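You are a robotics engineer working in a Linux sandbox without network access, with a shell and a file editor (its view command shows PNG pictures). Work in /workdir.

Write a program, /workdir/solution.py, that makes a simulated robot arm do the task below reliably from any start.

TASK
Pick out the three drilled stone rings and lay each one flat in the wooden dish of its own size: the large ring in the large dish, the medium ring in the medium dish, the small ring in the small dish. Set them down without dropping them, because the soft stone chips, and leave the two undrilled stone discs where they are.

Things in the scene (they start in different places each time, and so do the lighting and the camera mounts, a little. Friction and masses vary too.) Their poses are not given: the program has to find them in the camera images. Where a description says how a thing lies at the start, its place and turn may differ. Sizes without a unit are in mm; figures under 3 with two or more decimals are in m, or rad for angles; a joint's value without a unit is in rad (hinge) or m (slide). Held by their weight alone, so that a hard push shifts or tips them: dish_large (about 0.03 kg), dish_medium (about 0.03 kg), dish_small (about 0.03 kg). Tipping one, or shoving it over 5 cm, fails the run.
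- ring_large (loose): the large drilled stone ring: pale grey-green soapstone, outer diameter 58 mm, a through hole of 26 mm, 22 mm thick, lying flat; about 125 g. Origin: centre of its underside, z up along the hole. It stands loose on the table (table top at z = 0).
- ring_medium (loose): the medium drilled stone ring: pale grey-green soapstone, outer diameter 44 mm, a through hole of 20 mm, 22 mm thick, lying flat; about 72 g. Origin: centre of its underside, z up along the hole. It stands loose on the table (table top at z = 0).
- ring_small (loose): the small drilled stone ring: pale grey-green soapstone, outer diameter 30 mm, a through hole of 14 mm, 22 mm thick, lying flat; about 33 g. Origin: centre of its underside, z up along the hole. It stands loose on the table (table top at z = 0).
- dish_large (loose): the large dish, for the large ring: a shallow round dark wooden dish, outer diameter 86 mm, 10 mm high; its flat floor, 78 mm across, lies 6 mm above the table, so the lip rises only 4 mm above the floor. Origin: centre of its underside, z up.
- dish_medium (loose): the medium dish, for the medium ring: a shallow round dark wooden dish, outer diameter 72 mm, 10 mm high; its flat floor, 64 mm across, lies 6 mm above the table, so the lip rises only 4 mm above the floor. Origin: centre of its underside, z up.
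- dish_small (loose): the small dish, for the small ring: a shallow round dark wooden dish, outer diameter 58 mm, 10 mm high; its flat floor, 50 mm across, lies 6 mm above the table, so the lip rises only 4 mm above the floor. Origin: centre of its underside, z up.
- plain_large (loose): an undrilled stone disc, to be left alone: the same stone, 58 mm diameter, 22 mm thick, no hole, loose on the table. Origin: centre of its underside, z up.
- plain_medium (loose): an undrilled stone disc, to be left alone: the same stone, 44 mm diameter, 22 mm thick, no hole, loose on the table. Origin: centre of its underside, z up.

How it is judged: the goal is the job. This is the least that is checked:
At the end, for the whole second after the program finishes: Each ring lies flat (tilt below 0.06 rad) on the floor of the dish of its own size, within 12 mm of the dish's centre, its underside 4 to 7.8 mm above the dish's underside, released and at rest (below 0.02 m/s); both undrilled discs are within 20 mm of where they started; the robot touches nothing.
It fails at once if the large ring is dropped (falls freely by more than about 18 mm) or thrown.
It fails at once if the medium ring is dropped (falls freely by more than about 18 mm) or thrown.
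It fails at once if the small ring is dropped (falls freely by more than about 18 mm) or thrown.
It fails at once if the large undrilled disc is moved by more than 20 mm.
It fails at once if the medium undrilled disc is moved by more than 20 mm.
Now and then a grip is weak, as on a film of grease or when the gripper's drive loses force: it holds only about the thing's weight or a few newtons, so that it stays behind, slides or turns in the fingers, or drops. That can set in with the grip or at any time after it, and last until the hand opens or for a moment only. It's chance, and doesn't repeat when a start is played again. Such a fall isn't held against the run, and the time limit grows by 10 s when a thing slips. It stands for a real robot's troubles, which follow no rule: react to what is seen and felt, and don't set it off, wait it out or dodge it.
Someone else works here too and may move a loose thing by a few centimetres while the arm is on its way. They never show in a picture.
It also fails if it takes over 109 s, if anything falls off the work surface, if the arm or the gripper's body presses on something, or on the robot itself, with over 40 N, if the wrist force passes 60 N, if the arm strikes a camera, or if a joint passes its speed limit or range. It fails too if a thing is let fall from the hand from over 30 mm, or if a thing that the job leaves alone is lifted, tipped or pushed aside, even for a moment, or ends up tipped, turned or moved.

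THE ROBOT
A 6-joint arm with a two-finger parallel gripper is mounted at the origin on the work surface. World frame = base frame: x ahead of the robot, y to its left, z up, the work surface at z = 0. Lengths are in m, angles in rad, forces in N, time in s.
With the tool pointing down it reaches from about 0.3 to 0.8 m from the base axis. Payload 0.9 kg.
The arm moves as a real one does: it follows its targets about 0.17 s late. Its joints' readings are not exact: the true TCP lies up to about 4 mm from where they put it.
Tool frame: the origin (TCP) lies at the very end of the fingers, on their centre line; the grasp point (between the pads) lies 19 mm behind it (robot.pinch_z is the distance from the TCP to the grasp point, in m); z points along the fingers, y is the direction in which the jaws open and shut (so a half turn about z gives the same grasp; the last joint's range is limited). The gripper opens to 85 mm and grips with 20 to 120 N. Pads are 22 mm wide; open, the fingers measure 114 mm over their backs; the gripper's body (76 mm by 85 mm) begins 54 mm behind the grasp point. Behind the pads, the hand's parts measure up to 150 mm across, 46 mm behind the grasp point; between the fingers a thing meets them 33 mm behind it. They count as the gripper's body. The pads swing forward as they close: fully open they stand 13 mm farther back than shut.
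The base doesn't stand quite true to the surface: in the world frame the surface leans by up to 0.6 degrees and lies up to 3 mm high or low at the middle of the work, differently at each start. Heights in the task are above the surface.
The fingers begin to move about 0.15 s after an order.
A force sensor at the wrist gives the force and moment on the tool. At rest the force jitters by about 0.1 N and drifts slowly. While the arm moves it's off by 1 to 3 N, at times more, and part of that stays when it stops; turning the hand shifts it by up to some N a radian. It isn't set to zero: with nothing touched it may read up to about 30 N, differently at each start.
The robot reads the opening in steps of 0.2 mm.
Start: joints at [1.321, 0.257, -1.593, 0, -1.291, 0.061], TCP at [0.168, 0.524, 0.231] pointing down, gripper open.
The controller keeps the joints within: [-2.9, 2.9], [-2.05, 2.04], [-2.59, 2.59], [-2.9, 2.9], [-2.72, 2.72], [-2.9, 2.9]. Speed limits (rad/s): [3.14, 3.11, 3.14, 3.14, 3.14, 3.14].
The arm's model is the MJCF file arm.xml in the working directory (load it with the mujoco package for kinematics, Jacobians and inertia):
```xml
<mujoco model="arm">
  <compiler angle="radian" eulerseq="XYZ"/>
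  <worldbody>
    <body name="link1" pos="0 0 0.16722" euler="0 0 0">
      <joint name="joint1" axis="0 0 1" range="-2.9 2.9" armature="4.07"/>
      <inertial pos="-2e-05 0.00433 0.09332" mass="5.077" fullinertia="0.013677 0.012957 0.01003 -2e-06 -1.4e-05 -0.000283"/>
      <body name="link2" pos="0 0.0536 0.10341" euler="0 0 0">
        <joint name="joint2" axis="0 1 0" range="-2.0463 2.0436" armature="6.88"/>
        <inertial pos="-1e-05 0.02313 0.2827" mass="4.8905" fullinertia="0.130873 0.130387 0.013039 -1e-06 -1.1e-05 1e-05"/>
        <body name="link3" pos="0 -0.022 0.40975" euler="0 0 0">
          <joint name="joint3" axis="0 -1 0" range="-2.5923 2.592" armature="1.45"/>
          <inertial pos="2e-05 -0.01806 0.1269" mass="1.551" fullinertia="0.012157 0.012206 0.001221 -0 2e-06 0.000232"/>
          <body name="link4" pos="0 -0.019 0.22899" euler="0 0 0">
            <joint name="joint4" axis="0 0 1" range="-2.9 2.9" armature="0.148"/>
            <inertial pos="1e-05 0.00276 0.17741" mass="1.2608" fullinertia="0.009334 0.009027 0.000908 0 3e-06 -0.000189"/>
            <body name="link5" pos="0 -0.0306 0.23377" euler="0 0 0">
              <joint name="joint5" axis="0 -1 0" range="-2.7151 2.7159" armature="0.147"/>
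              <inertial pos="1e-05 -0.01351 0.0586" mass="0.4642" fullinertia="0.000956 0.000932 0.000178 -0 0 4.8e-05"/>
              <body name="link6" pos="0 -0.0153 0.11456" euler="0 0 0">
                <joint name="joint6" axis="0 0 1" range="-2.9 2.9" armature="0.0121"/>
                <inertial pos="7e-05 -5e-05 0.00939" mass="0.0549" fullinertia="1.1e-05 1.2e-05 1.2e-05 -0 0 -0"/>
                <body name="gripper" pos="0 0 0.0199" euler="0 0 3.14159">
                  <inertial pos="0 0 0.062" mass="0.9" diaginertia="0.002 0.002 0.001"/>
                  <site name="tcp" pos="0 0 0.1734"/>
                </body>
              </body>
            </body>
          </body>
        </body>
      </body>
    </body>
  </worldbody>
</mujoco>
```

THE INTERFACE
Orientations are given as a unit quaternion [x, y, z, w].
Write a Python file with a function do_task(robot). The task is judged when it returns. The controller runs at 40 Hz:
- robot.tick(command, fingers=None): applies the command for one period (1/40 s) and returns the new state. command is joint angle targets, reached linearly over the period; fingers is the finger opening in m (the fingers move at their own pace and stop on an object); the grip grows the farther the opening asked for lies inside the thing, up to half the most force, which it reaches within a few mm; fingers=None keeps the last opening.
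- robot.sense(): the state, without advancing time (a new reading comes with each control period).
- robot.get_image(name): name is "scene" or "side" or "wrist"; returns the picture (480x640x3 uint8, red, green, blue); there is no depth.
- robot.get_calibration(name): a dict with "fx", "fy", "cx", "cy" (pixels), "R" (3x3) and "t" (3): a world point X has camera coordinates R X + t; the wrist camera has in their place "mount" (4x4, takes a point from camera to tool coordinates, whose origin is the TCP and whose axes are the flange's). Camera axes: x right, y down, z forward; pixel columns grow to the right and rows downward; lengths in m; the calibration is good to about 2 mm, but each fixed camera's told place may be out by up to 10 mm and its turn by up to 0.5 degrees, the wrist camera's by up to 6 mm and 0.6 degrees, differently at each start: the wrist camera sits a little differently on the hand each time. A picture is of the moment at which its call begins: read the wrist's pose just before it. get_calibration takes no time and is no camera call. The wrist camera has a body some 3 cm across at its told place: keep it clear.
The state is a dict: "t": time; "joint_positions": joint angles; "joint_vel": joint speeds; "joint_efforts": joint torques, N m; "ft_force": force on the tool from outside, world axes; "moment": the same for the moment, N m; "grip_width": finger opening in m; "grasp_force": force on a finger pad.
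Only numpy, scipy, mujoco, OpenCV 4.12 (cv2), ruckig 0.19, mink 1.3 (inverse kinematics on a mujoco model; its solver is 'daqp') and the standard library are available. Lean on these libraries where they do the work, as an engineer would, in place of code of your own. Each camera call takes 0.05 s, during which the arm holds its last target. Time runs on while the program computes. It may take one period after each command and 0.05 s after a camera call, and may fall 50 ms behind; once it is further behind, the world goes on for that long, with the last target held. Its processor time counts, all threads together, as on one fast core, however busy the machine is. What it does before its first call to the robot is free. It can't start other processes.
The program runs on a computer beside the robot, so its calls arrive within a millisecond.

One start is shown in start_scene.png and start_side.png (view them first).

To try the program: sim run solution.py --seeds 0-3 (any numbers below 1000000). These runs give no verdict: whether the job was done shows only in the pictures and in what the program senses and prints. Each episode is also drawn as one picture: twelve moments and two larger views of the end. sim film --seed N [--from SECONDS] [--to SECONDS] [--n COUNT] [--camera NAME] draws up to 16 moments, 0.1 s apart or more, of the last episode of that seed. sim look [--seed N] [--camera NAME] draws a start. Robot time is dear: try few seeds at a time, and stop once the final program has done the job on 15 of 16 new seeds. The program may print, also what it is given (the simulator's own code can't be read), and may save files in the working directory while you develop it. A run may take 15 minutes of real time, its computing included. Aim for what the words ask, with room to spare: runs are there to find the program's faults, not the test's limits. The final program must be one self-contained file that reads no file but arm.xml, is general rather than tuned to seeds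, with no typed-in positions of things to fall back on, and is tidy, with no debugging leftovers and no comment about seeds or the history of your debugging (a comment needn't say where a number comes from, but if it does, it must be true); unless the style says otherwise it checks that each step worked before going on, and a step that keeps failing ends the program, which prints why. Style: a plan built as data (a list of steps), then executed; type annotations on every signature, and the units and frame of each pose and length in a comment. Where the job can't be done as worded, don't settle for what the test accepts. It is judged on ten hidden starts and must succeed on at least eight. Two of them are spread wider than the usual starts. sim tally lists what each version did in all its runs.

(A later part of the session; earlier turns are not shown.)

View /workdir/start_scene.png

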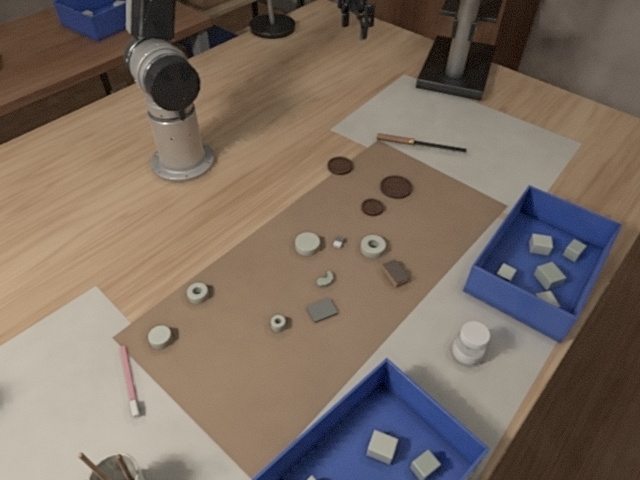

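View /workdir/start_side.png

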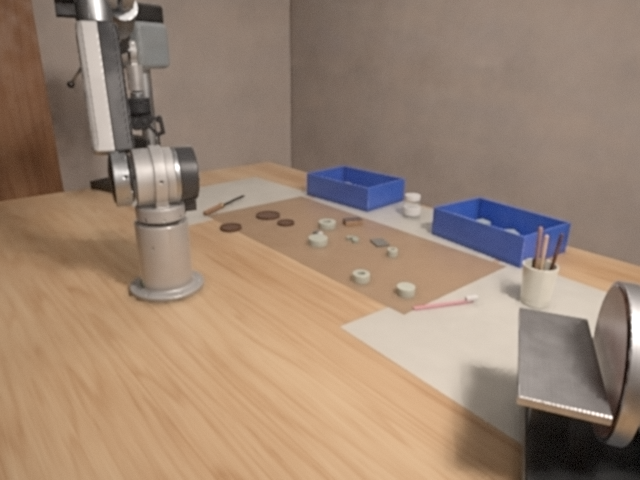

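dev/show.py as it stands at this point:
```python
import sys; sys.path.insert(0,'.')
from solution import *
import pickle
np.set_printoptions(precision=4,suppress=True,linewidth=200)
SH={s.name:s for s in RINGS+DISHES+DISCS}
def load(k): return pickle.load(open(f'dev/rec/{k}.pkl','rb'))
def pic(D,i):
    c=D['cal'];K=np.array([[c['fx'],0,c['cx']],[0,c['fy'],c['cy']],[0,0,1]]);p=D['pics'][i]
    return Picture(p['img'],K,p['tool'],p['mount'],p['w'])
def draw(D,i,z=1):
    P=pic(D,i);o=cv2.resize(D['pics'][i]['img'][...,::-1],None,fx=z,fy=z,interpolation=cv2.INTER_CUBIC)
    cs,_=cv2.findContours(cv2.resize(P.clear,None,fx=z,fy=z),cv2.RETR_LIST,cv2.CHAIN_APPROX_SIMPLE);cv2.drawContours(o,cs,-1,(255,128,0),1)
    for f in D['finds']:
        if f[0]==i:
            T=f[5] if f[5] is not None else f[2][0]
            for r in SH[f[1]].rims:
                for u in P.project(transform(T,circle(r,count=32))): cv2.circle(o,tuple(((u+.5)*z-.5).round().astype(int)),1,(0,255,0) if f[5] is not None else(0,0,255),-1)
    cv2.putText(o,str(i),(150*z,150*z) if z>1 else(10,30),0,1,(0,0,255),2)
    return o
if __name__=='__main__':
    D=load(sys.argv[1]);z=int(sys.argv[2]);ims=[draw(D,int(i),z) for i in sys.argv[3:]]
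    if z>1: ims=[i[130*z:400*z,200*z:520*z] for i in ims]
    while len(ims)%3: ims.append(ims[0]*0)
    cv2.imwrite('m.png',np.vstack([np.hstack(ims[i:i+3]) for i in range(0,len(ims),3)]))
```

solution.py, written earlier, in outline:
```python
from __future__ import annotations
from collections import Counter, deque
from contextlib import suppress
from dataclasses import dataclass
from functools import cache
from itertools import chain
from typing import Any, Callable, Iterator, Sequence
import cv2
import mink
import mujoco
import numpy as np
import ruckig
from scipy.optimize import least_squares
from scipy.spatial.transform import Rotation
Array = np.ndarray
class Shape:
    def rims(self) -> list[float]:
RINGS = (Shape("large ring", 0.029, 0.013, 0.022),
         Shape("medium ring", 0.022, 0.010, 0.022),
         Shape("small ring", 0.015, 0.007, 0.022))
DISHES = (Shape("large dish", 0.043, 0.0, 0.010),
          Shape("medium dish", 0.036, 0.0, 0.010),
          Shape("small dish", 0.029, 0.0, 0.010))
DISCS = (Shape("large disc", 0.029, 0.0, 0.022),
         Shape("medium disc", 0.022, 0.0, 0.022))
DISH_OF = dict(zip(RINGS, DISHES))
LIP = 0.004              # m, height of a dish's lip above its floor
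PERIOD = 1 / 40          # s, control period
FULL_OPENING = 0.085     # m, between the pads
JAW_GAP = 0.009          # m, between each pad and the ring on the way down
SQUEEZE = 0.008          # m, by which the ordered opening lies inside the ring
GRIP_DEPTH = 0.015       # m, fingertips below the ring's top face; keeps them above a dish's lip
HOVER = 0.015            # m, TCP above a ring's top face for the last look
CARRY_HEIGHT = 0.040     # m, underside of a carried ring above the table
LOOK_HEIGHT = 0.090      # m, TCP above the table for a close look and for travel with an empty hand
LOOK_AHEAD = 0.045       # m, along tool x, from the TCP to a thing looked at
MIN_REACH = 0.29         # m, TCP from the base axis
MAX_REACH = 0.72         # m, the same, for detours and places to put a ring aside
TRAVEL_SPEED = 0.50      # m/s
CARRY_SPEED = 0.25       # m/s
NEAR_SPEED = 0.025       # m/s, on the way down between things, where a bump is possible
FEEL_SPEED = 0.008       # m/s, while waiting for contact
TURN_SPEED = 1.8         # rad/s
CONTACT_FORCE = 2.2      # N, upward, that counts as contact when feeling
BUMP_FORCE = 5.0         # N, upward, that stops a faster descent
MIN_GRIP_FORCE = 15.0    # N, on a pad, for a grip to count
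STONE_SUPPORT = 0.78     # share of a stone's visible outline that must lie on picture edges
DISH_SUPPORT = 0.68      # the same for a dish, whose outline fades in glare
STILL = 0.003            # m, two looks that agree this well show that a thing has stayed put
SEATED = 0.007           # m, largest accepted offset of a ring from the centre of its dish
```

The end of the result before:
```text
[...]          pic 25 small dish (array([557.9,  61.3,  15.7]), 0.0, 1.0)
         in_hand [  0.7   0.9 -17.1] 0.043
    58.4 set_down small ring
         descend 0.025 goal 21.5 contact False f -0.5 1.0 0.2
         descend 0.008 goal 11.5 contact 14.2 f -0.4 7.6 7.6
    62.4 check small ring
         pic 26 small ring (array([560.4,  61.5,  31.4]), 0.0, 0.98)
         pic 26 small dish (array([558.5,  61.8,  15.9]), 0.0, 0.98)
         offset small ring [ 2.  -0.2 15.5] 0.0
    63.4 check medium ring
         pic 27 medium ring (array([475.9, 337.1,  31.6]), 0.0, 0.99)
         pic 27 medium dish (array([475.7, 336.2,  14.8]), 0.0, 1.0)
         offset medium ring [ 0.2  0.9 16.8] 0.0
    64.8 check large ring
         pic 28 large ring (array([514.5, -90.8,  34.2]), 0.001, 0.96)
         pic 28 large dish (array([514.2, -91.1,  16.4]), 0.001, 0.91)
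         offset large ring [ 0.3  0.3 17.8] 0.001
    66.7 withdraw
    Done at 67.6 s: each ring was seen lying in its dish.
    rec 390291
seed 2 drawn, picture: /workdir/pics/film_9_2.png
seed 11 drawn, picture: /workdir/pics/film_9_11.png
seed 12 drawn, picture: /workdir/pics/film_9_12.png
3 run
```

```bash
cd /workdir; cat > dev/t5.py <<'E'
import sys; sys.path.insert(0,'dev')
from show import *
A=Arm.__new__(Arm);A.model=mujoco.MjModel.from_xml_path('arm.xml');A.data=mujoco.MjData(A.model)
for k in sys.argv[1:]:
  D=load(k);F=np.array([t[2]['ft_force'] for t in D['ticks']]);F-=np.median(F,0);n=np.linalg.norm(F,axis=1)
  print(k,[(round(D['ticks'][i][2]['t'],1),round(n[i])) for i in range(1,len(n)-1) if n[i]>12 and n[i]>=n[max(0,i-10):i+10].max()])
  i=n.argmax()
  for j in range(i-4,i+8):
    q,f,s=D['ticks'][j];print(round(s['t'],3),round(A.forward(q)[2,3]*1000,2),round(A.forward(s['joint_positions'])[2,3]*1000,2),F[j].round(1),round(s['grip_width'],4),round(s['grasp_force'],1))
E
python dev/t5.py 396491 370004 390291; python - <<'E'
import sys; sys.path.insert(0,'dev')
from show import *
D=load(396491);ims=[]
for i in(10,13,28):
    ims.append(np.vstack([draw(D,i),pic(D,i).wood[...,None].repeat(3,2)*2.5]))
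cv2.imwrite('m.png',np.hstack(ims).astype(np.uint8))
E
```

View /workdir/m.png

```text
396491 [(19.6, 13), (44.1, 29), (57.7, 16), (67.7, 17)]
44.05 5.12 5.54 [-1.1  0.4 28.4] 0.042 56.8
44.075 5.25 5.56 [-1.1  0.5 28.4] 0.042 56.8
44.1 5.62 5.57 [-1.1  0.5 28.4] 0.042 56.8
44.125 6.33 5.52 [-1.1  0.4 28.4] 0.042 56.8
44.15 7.51 5.55 [-1.2  0.5 28.6] 0.042 56.8
44.175 9.24 5.52 [-1.1  0.5 28.3] 0.042 56.8
44.2 11.55 5.56 [-0.9  0.3 27.3] 0.042 56.9
44.225 14.35 5.62 [-0.2 -0.1 20.2] 0.042 57.9
44.25 17.53 5.72 [ 1.7 -0.6  7. ] 0.0418 59.7
44.275 20.99 5.9 [ 0.4  0.6 -1.4] 0.0418 60.7
44.3 24.59 6.46 [ 1.   0.1 -0.6] 0.0418 60.7
44.325 28.23 7.35 [ 0.2  0.3 -1.7] 0.0418 60.7
370004 [(18.1, 12), (18.7, 27), (31.7, 34), (36.7, 32), (50.9, 24)]
31.617 2.89 3.3 [-3.7  2.8 33.9] 0.0422 56.1
31.642 2.89 3.3 [-3.7  2.8 33.8] 0.0422 56.1
31.667 2.89 3.28 [-3.8  2.7 33.8] 0.0422 56.1
31.692 2.91 3.3 [-3.8  2.6 33.8] 0.0422 56.1
31.717 3.04 3.28 [-3.8  2.6 33.9] 0.0422 56.1
31.742 3.41 2.89 [0.6 0.2 1. ] 0.0414 59.5
31.767 4.12 2.88 [ 1.3 -0.5  0.4] 0.0414 61.8
31.792 5.3 2.82 [-0.3 -0.2  0. ] 0.0414 61.8
31.817 7.03 2.83 [-0.3 -0.1 -0.9] 0.0422 24.4
31.842 9.34 2.82 [ 0.2 -0.1 -0.5] 0.0426 9.7
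31.867 12.18 2.81 [-0.1  0.1 -0.6] 0.0426 5.9
31.892 15.43 2.87 [ 0.7 -0.5 -0.7] 0.0426 5.7
390291 [(26.2, 32), (40.4, 21), (55.1, 19)]
26.1 9.08 9.23 [0.2 0.4 0.3] 0.0703 0.0
26.125 9.08 9.24 [0.2 0.3 0.5] 0.0667 0.0
26.15 9.08 9.26 [0.3 0.4 0.4] 0.0633 0.0
26.175 9.08 9.24 [0.3 0.4 0.4] 0.0595 0.0
26.2 9.08 9.59 [-7.5  6.2 30.6] 0.0561 46.0
26.225 9.08 9.75 [-1.2  0.5 27.6] 0.0555 61.5
26.25 9.08 9.83 [-2.3  1.4 25.8] 0.0555 61.0
26.275 9.08 9.81 [-2.2  1.6 25.9] 0.0555 61.0
26.3 9.08 9.78 [-2.2  1.6 25.9] 0.0555 61.0
26.325 9.08 9.78 [-2.1  1.5 26.2] 0.0555 61.0
26.35 9.1 9.81 [-2.1  1.6 26.1] 0.0555 61.0
26.375 9.23 9.78 [-2.2  1.6 26.1] 0.0555 61.0
```

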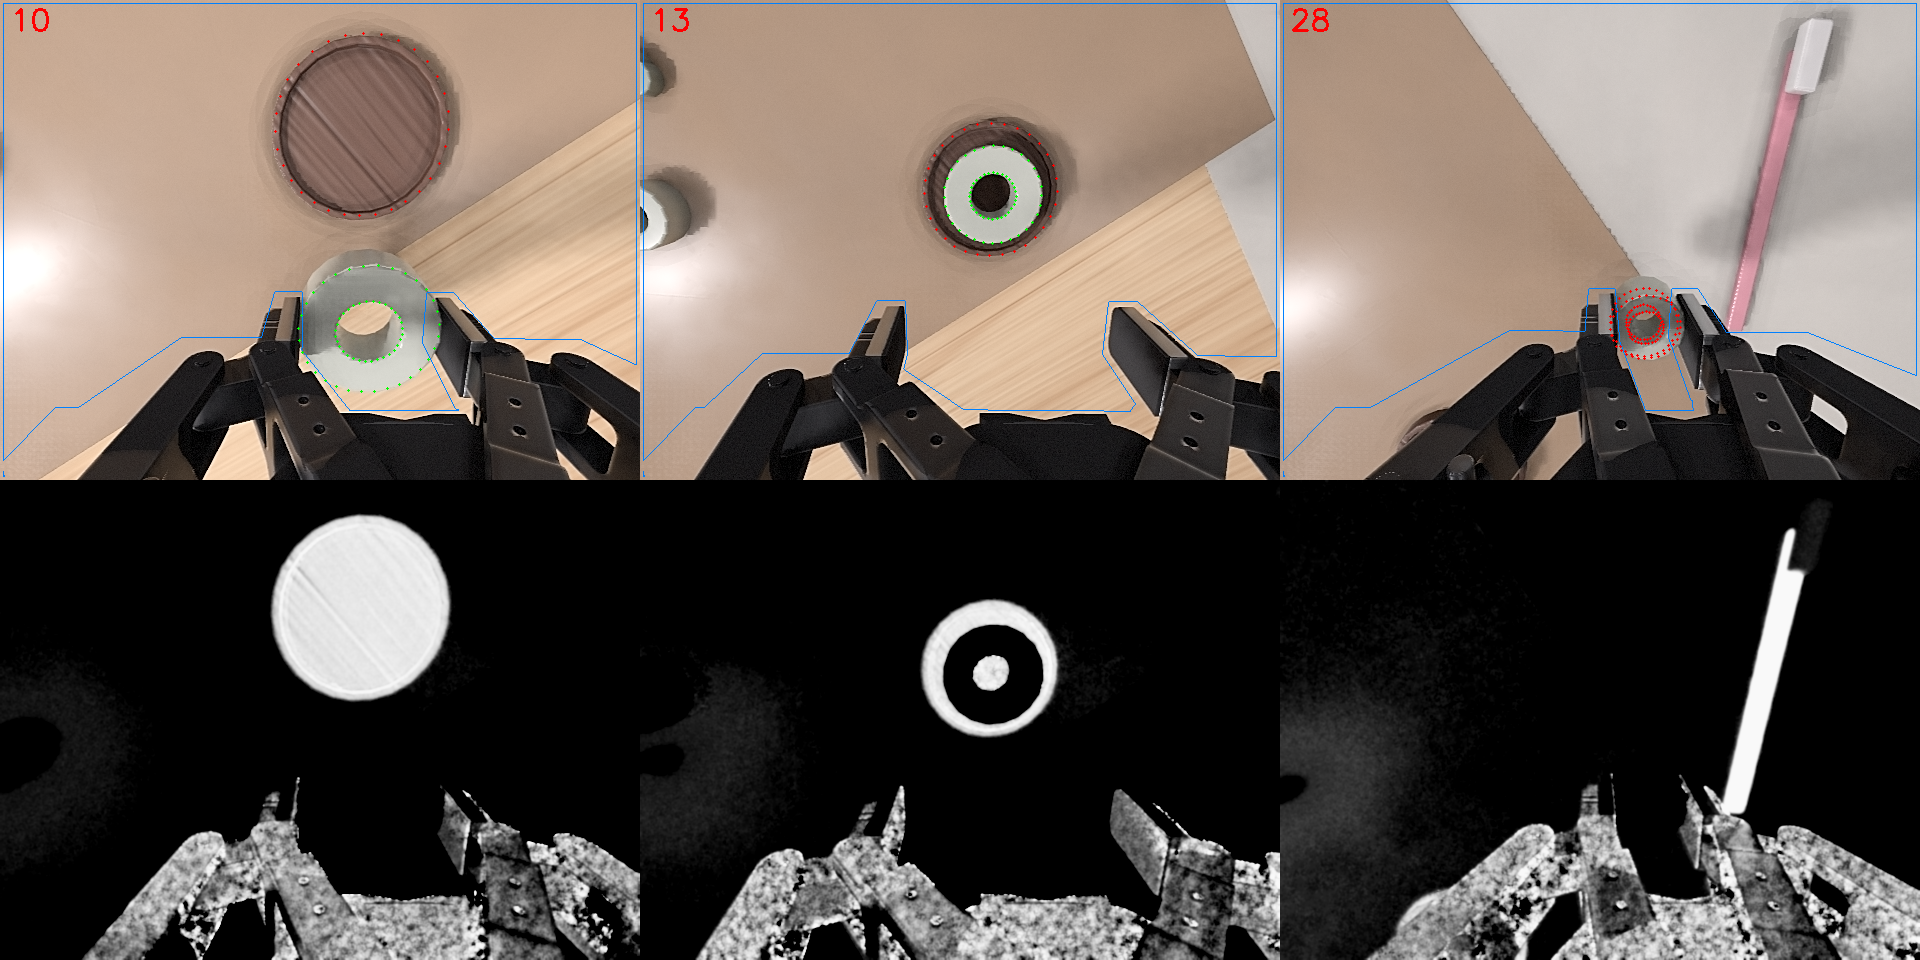

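```bash
cd /workdir; cat > dev/t6.py <<'E'
import sys; sys.path.insert(0,'dev')
from show import *
import solution as S, collections
Ds=[load(k) for k in(396491,370004,390291)]
items=[]
for D in Ds:
  seen=set()
  for f in D['finds']:
    if f[0]<7 or (f[0],f[1]) in seen: continue
    seen.add((f[0],f[1]));P=pic(D,f[0]);P.clear=(np.unpackbits(f[7]).reshape(480,640)*255).astype(np.uint8)
    items.append((D,P,f))
def run(sel,rims,slack=None):
  Shape.rims=property(rims);R=collections.defaultdict(list)
  for D,P,f in items:
    sh=SH[f[1]]
    if sh not in sel or P.tool[2,3]>.25: continue
    st=f[5] if f[5] is not None else None
    if st is None:
      c=P.candidates(sh,f[2][0],f[3]); st=c[0]
    st=st.copy();pl=D['pics'][-1]['plane'];tz=pl@(1,*st[:2,3]);h=st[2,3]-tz
    x=P.fit(sh,st,slack or f[4]);h=x.pose[2,3]-tz
    kind='dish' if sh in DISHES else 'hand' if h>.04 else 'hover' if P.tool[2,3]-tz<.06 else 'look'
    if kind=='look' and any(g[0]==f[0] and 'dish' in g[1] for g in D['finds']): h-=.006
    R[sh.name,kind].append((h*1000-sh.height*1000,x.support))
  print('  ',{k[0][0]+k[1]:(round(np.mean(v,0)[0].item(),1),round(np.std(v,0)[0].item(),1),round(np.mean(v,0)[1].item(),2),round(np.min(v,0)[1].item(),2)) for k,v in sorted(R.items())})
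for o in(-.0003,0,.0003,.0006): print(o);run(DISHES,lambda s:[s.outer+o])
for a,b,c,d in((.988,-.0002,1,.0005),(.98,0,1.035,0),(.988,-.0003,1.035,0),(.988,-.0003,1.02,.0001),(.988,-.0004,1,.0003)): print(a,b,c,d);run(RINGS,lambda s:[a*s.outer+b,c*s.hole+d])
E
python dev/t6.py
```

```text
-0.0003
   {'ldish': (0.4, 0.2, 0.99, 0.96), 'mdish': (0.4, 0.2, 1.0, 0.94), 'sdish': (0.4, 0.2, 1.0, 0.98)}
0
   {'ldish': (0.2, 0.1, 1.0, 0.98), 'mdish': (0.2, 0.1, 1.0, 0.97), 'sdish': (0.2, 0.1, 1.0, 1.0)}
0.0003
   {'ldish': (0.0, 0.1, 1.0, 1.0), 'mdish': (0.1, 0.1, 0.99, 0.98), 'sdish': (0.1, 0.1, 0.99, 0.97)}
0.0006
   {'ldish': (-0.1, 0.2, 0.98, 0.84), 'mdish': (-0.0, 0.0, 0.94, 0.8), 'sdish': (0.0, 0.0, 0.96, 0.89)}
0.988 -0.0002 1 0.0005
   {'lhand': (40.2, 1.1, 0.91, 0.83), 'lhover': (-0.3, 1.3, 0.97, 0.96), 'llook': (0.3, 1.0, 0.98, 0.96), 'mhand': (40.4, 1.7, 0.93, 0.85), 'mhover': (-2.3, 1.8, 0.99, 0.98), 'mlook': (-0.9, 1.2, 0.97, 0.91), 'shand': (40.0, 1.0, 0.85, 0.71), 'shover': (-4.1, 2.0, 0.92, 0.84), 'slook': (-2.6, 1.7, 0.97, 0.91)}
0.98 0 1.035 0
   {'lhand': (40.4, 1.1, 0.91, 0.8), 'lhover': (-0.1, 1.3, 0.98, 0.97), 'llook': (0.5, 1.0, 0.98, 0.96), 'mhand': (40.7, 1.5, 0.93, 0.87), 'mhover': (-2.1, 1.9, 0.99, 0.98), 'mlook': (-0.7, 1.0, 0.97, 0.91), 'shand': (40.7, 1.2, 0.86, 0.72), 'shover': (-3.5, 2.3, 0.91, 0.85), 'slook': (-2.0, 1.6, 0.97, 0.91)}
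0.988 -0.0003 1.035 0
   {'lhand': (40.6, 1.1, 0.9, 0.8), 'lhover': (0.2, 1.3, 0.97, 0.96), 'llook': (1.0, 1.0, 0.98, 0.96), 'mhand': (41.1, 1.6, 0.94, 0.86), 'mhover': (-1.5, 1.8, 0.99, 0.98), 'mlook': (0.2, 1.1, 0.98, 0.91), 'shand': (41.5, 1.0, 0.85, 0.69), 'shover': (-2.3, 2.1, 0.92, 0.84), 'slook': (-0.4, 1.6, 0.97, 0.91)}
0.988 -0.0003 1.02 0.0001
   {'lhand': (40.8, 1.1, 0.91, 0.81), 'lhover': (0.4, 1.3, 0.98, 0.97), 'llook': (1.1, 1.0, 0.98, 0.96), 'mhand': (41.3, 1.5, 0.94, 0.87), 'mhover': (-1.3, 1.8, 0.99, 0.98), 'mlook': (0.4, 1.0, 0.97, 0.92), 'shand': (41.6, 1.0, 0.86, 0.7), 'shover': (-2.3, 2.1, 0.92, 0.84), 'slook': (-0.4, 1.6, 0.97, 0.92)}
0.988 -0.0004 1 0.0003
   {'lhand': (41.2, 1.1, 0.91, 0.81), 'lhover': (0.9, 1.3, 0.98, 0.96), 'llook': (1.8, 1.0, 0.98, 0.97), 'mhand': (41.7, 1.6, 0.94, 0.86), 'mhover': (-0.8, 1.8, 0.99, 0.98), 'mlook': (1.1, 1.1, 0.98, 0.92), 'shand': (41.8, 1.0, 0.85, 0.7), 'shover': (-1.9, 1.9, 0.93, 0.85), 'slook': (0.2, 1.6, 0.97, 0.92)}
```

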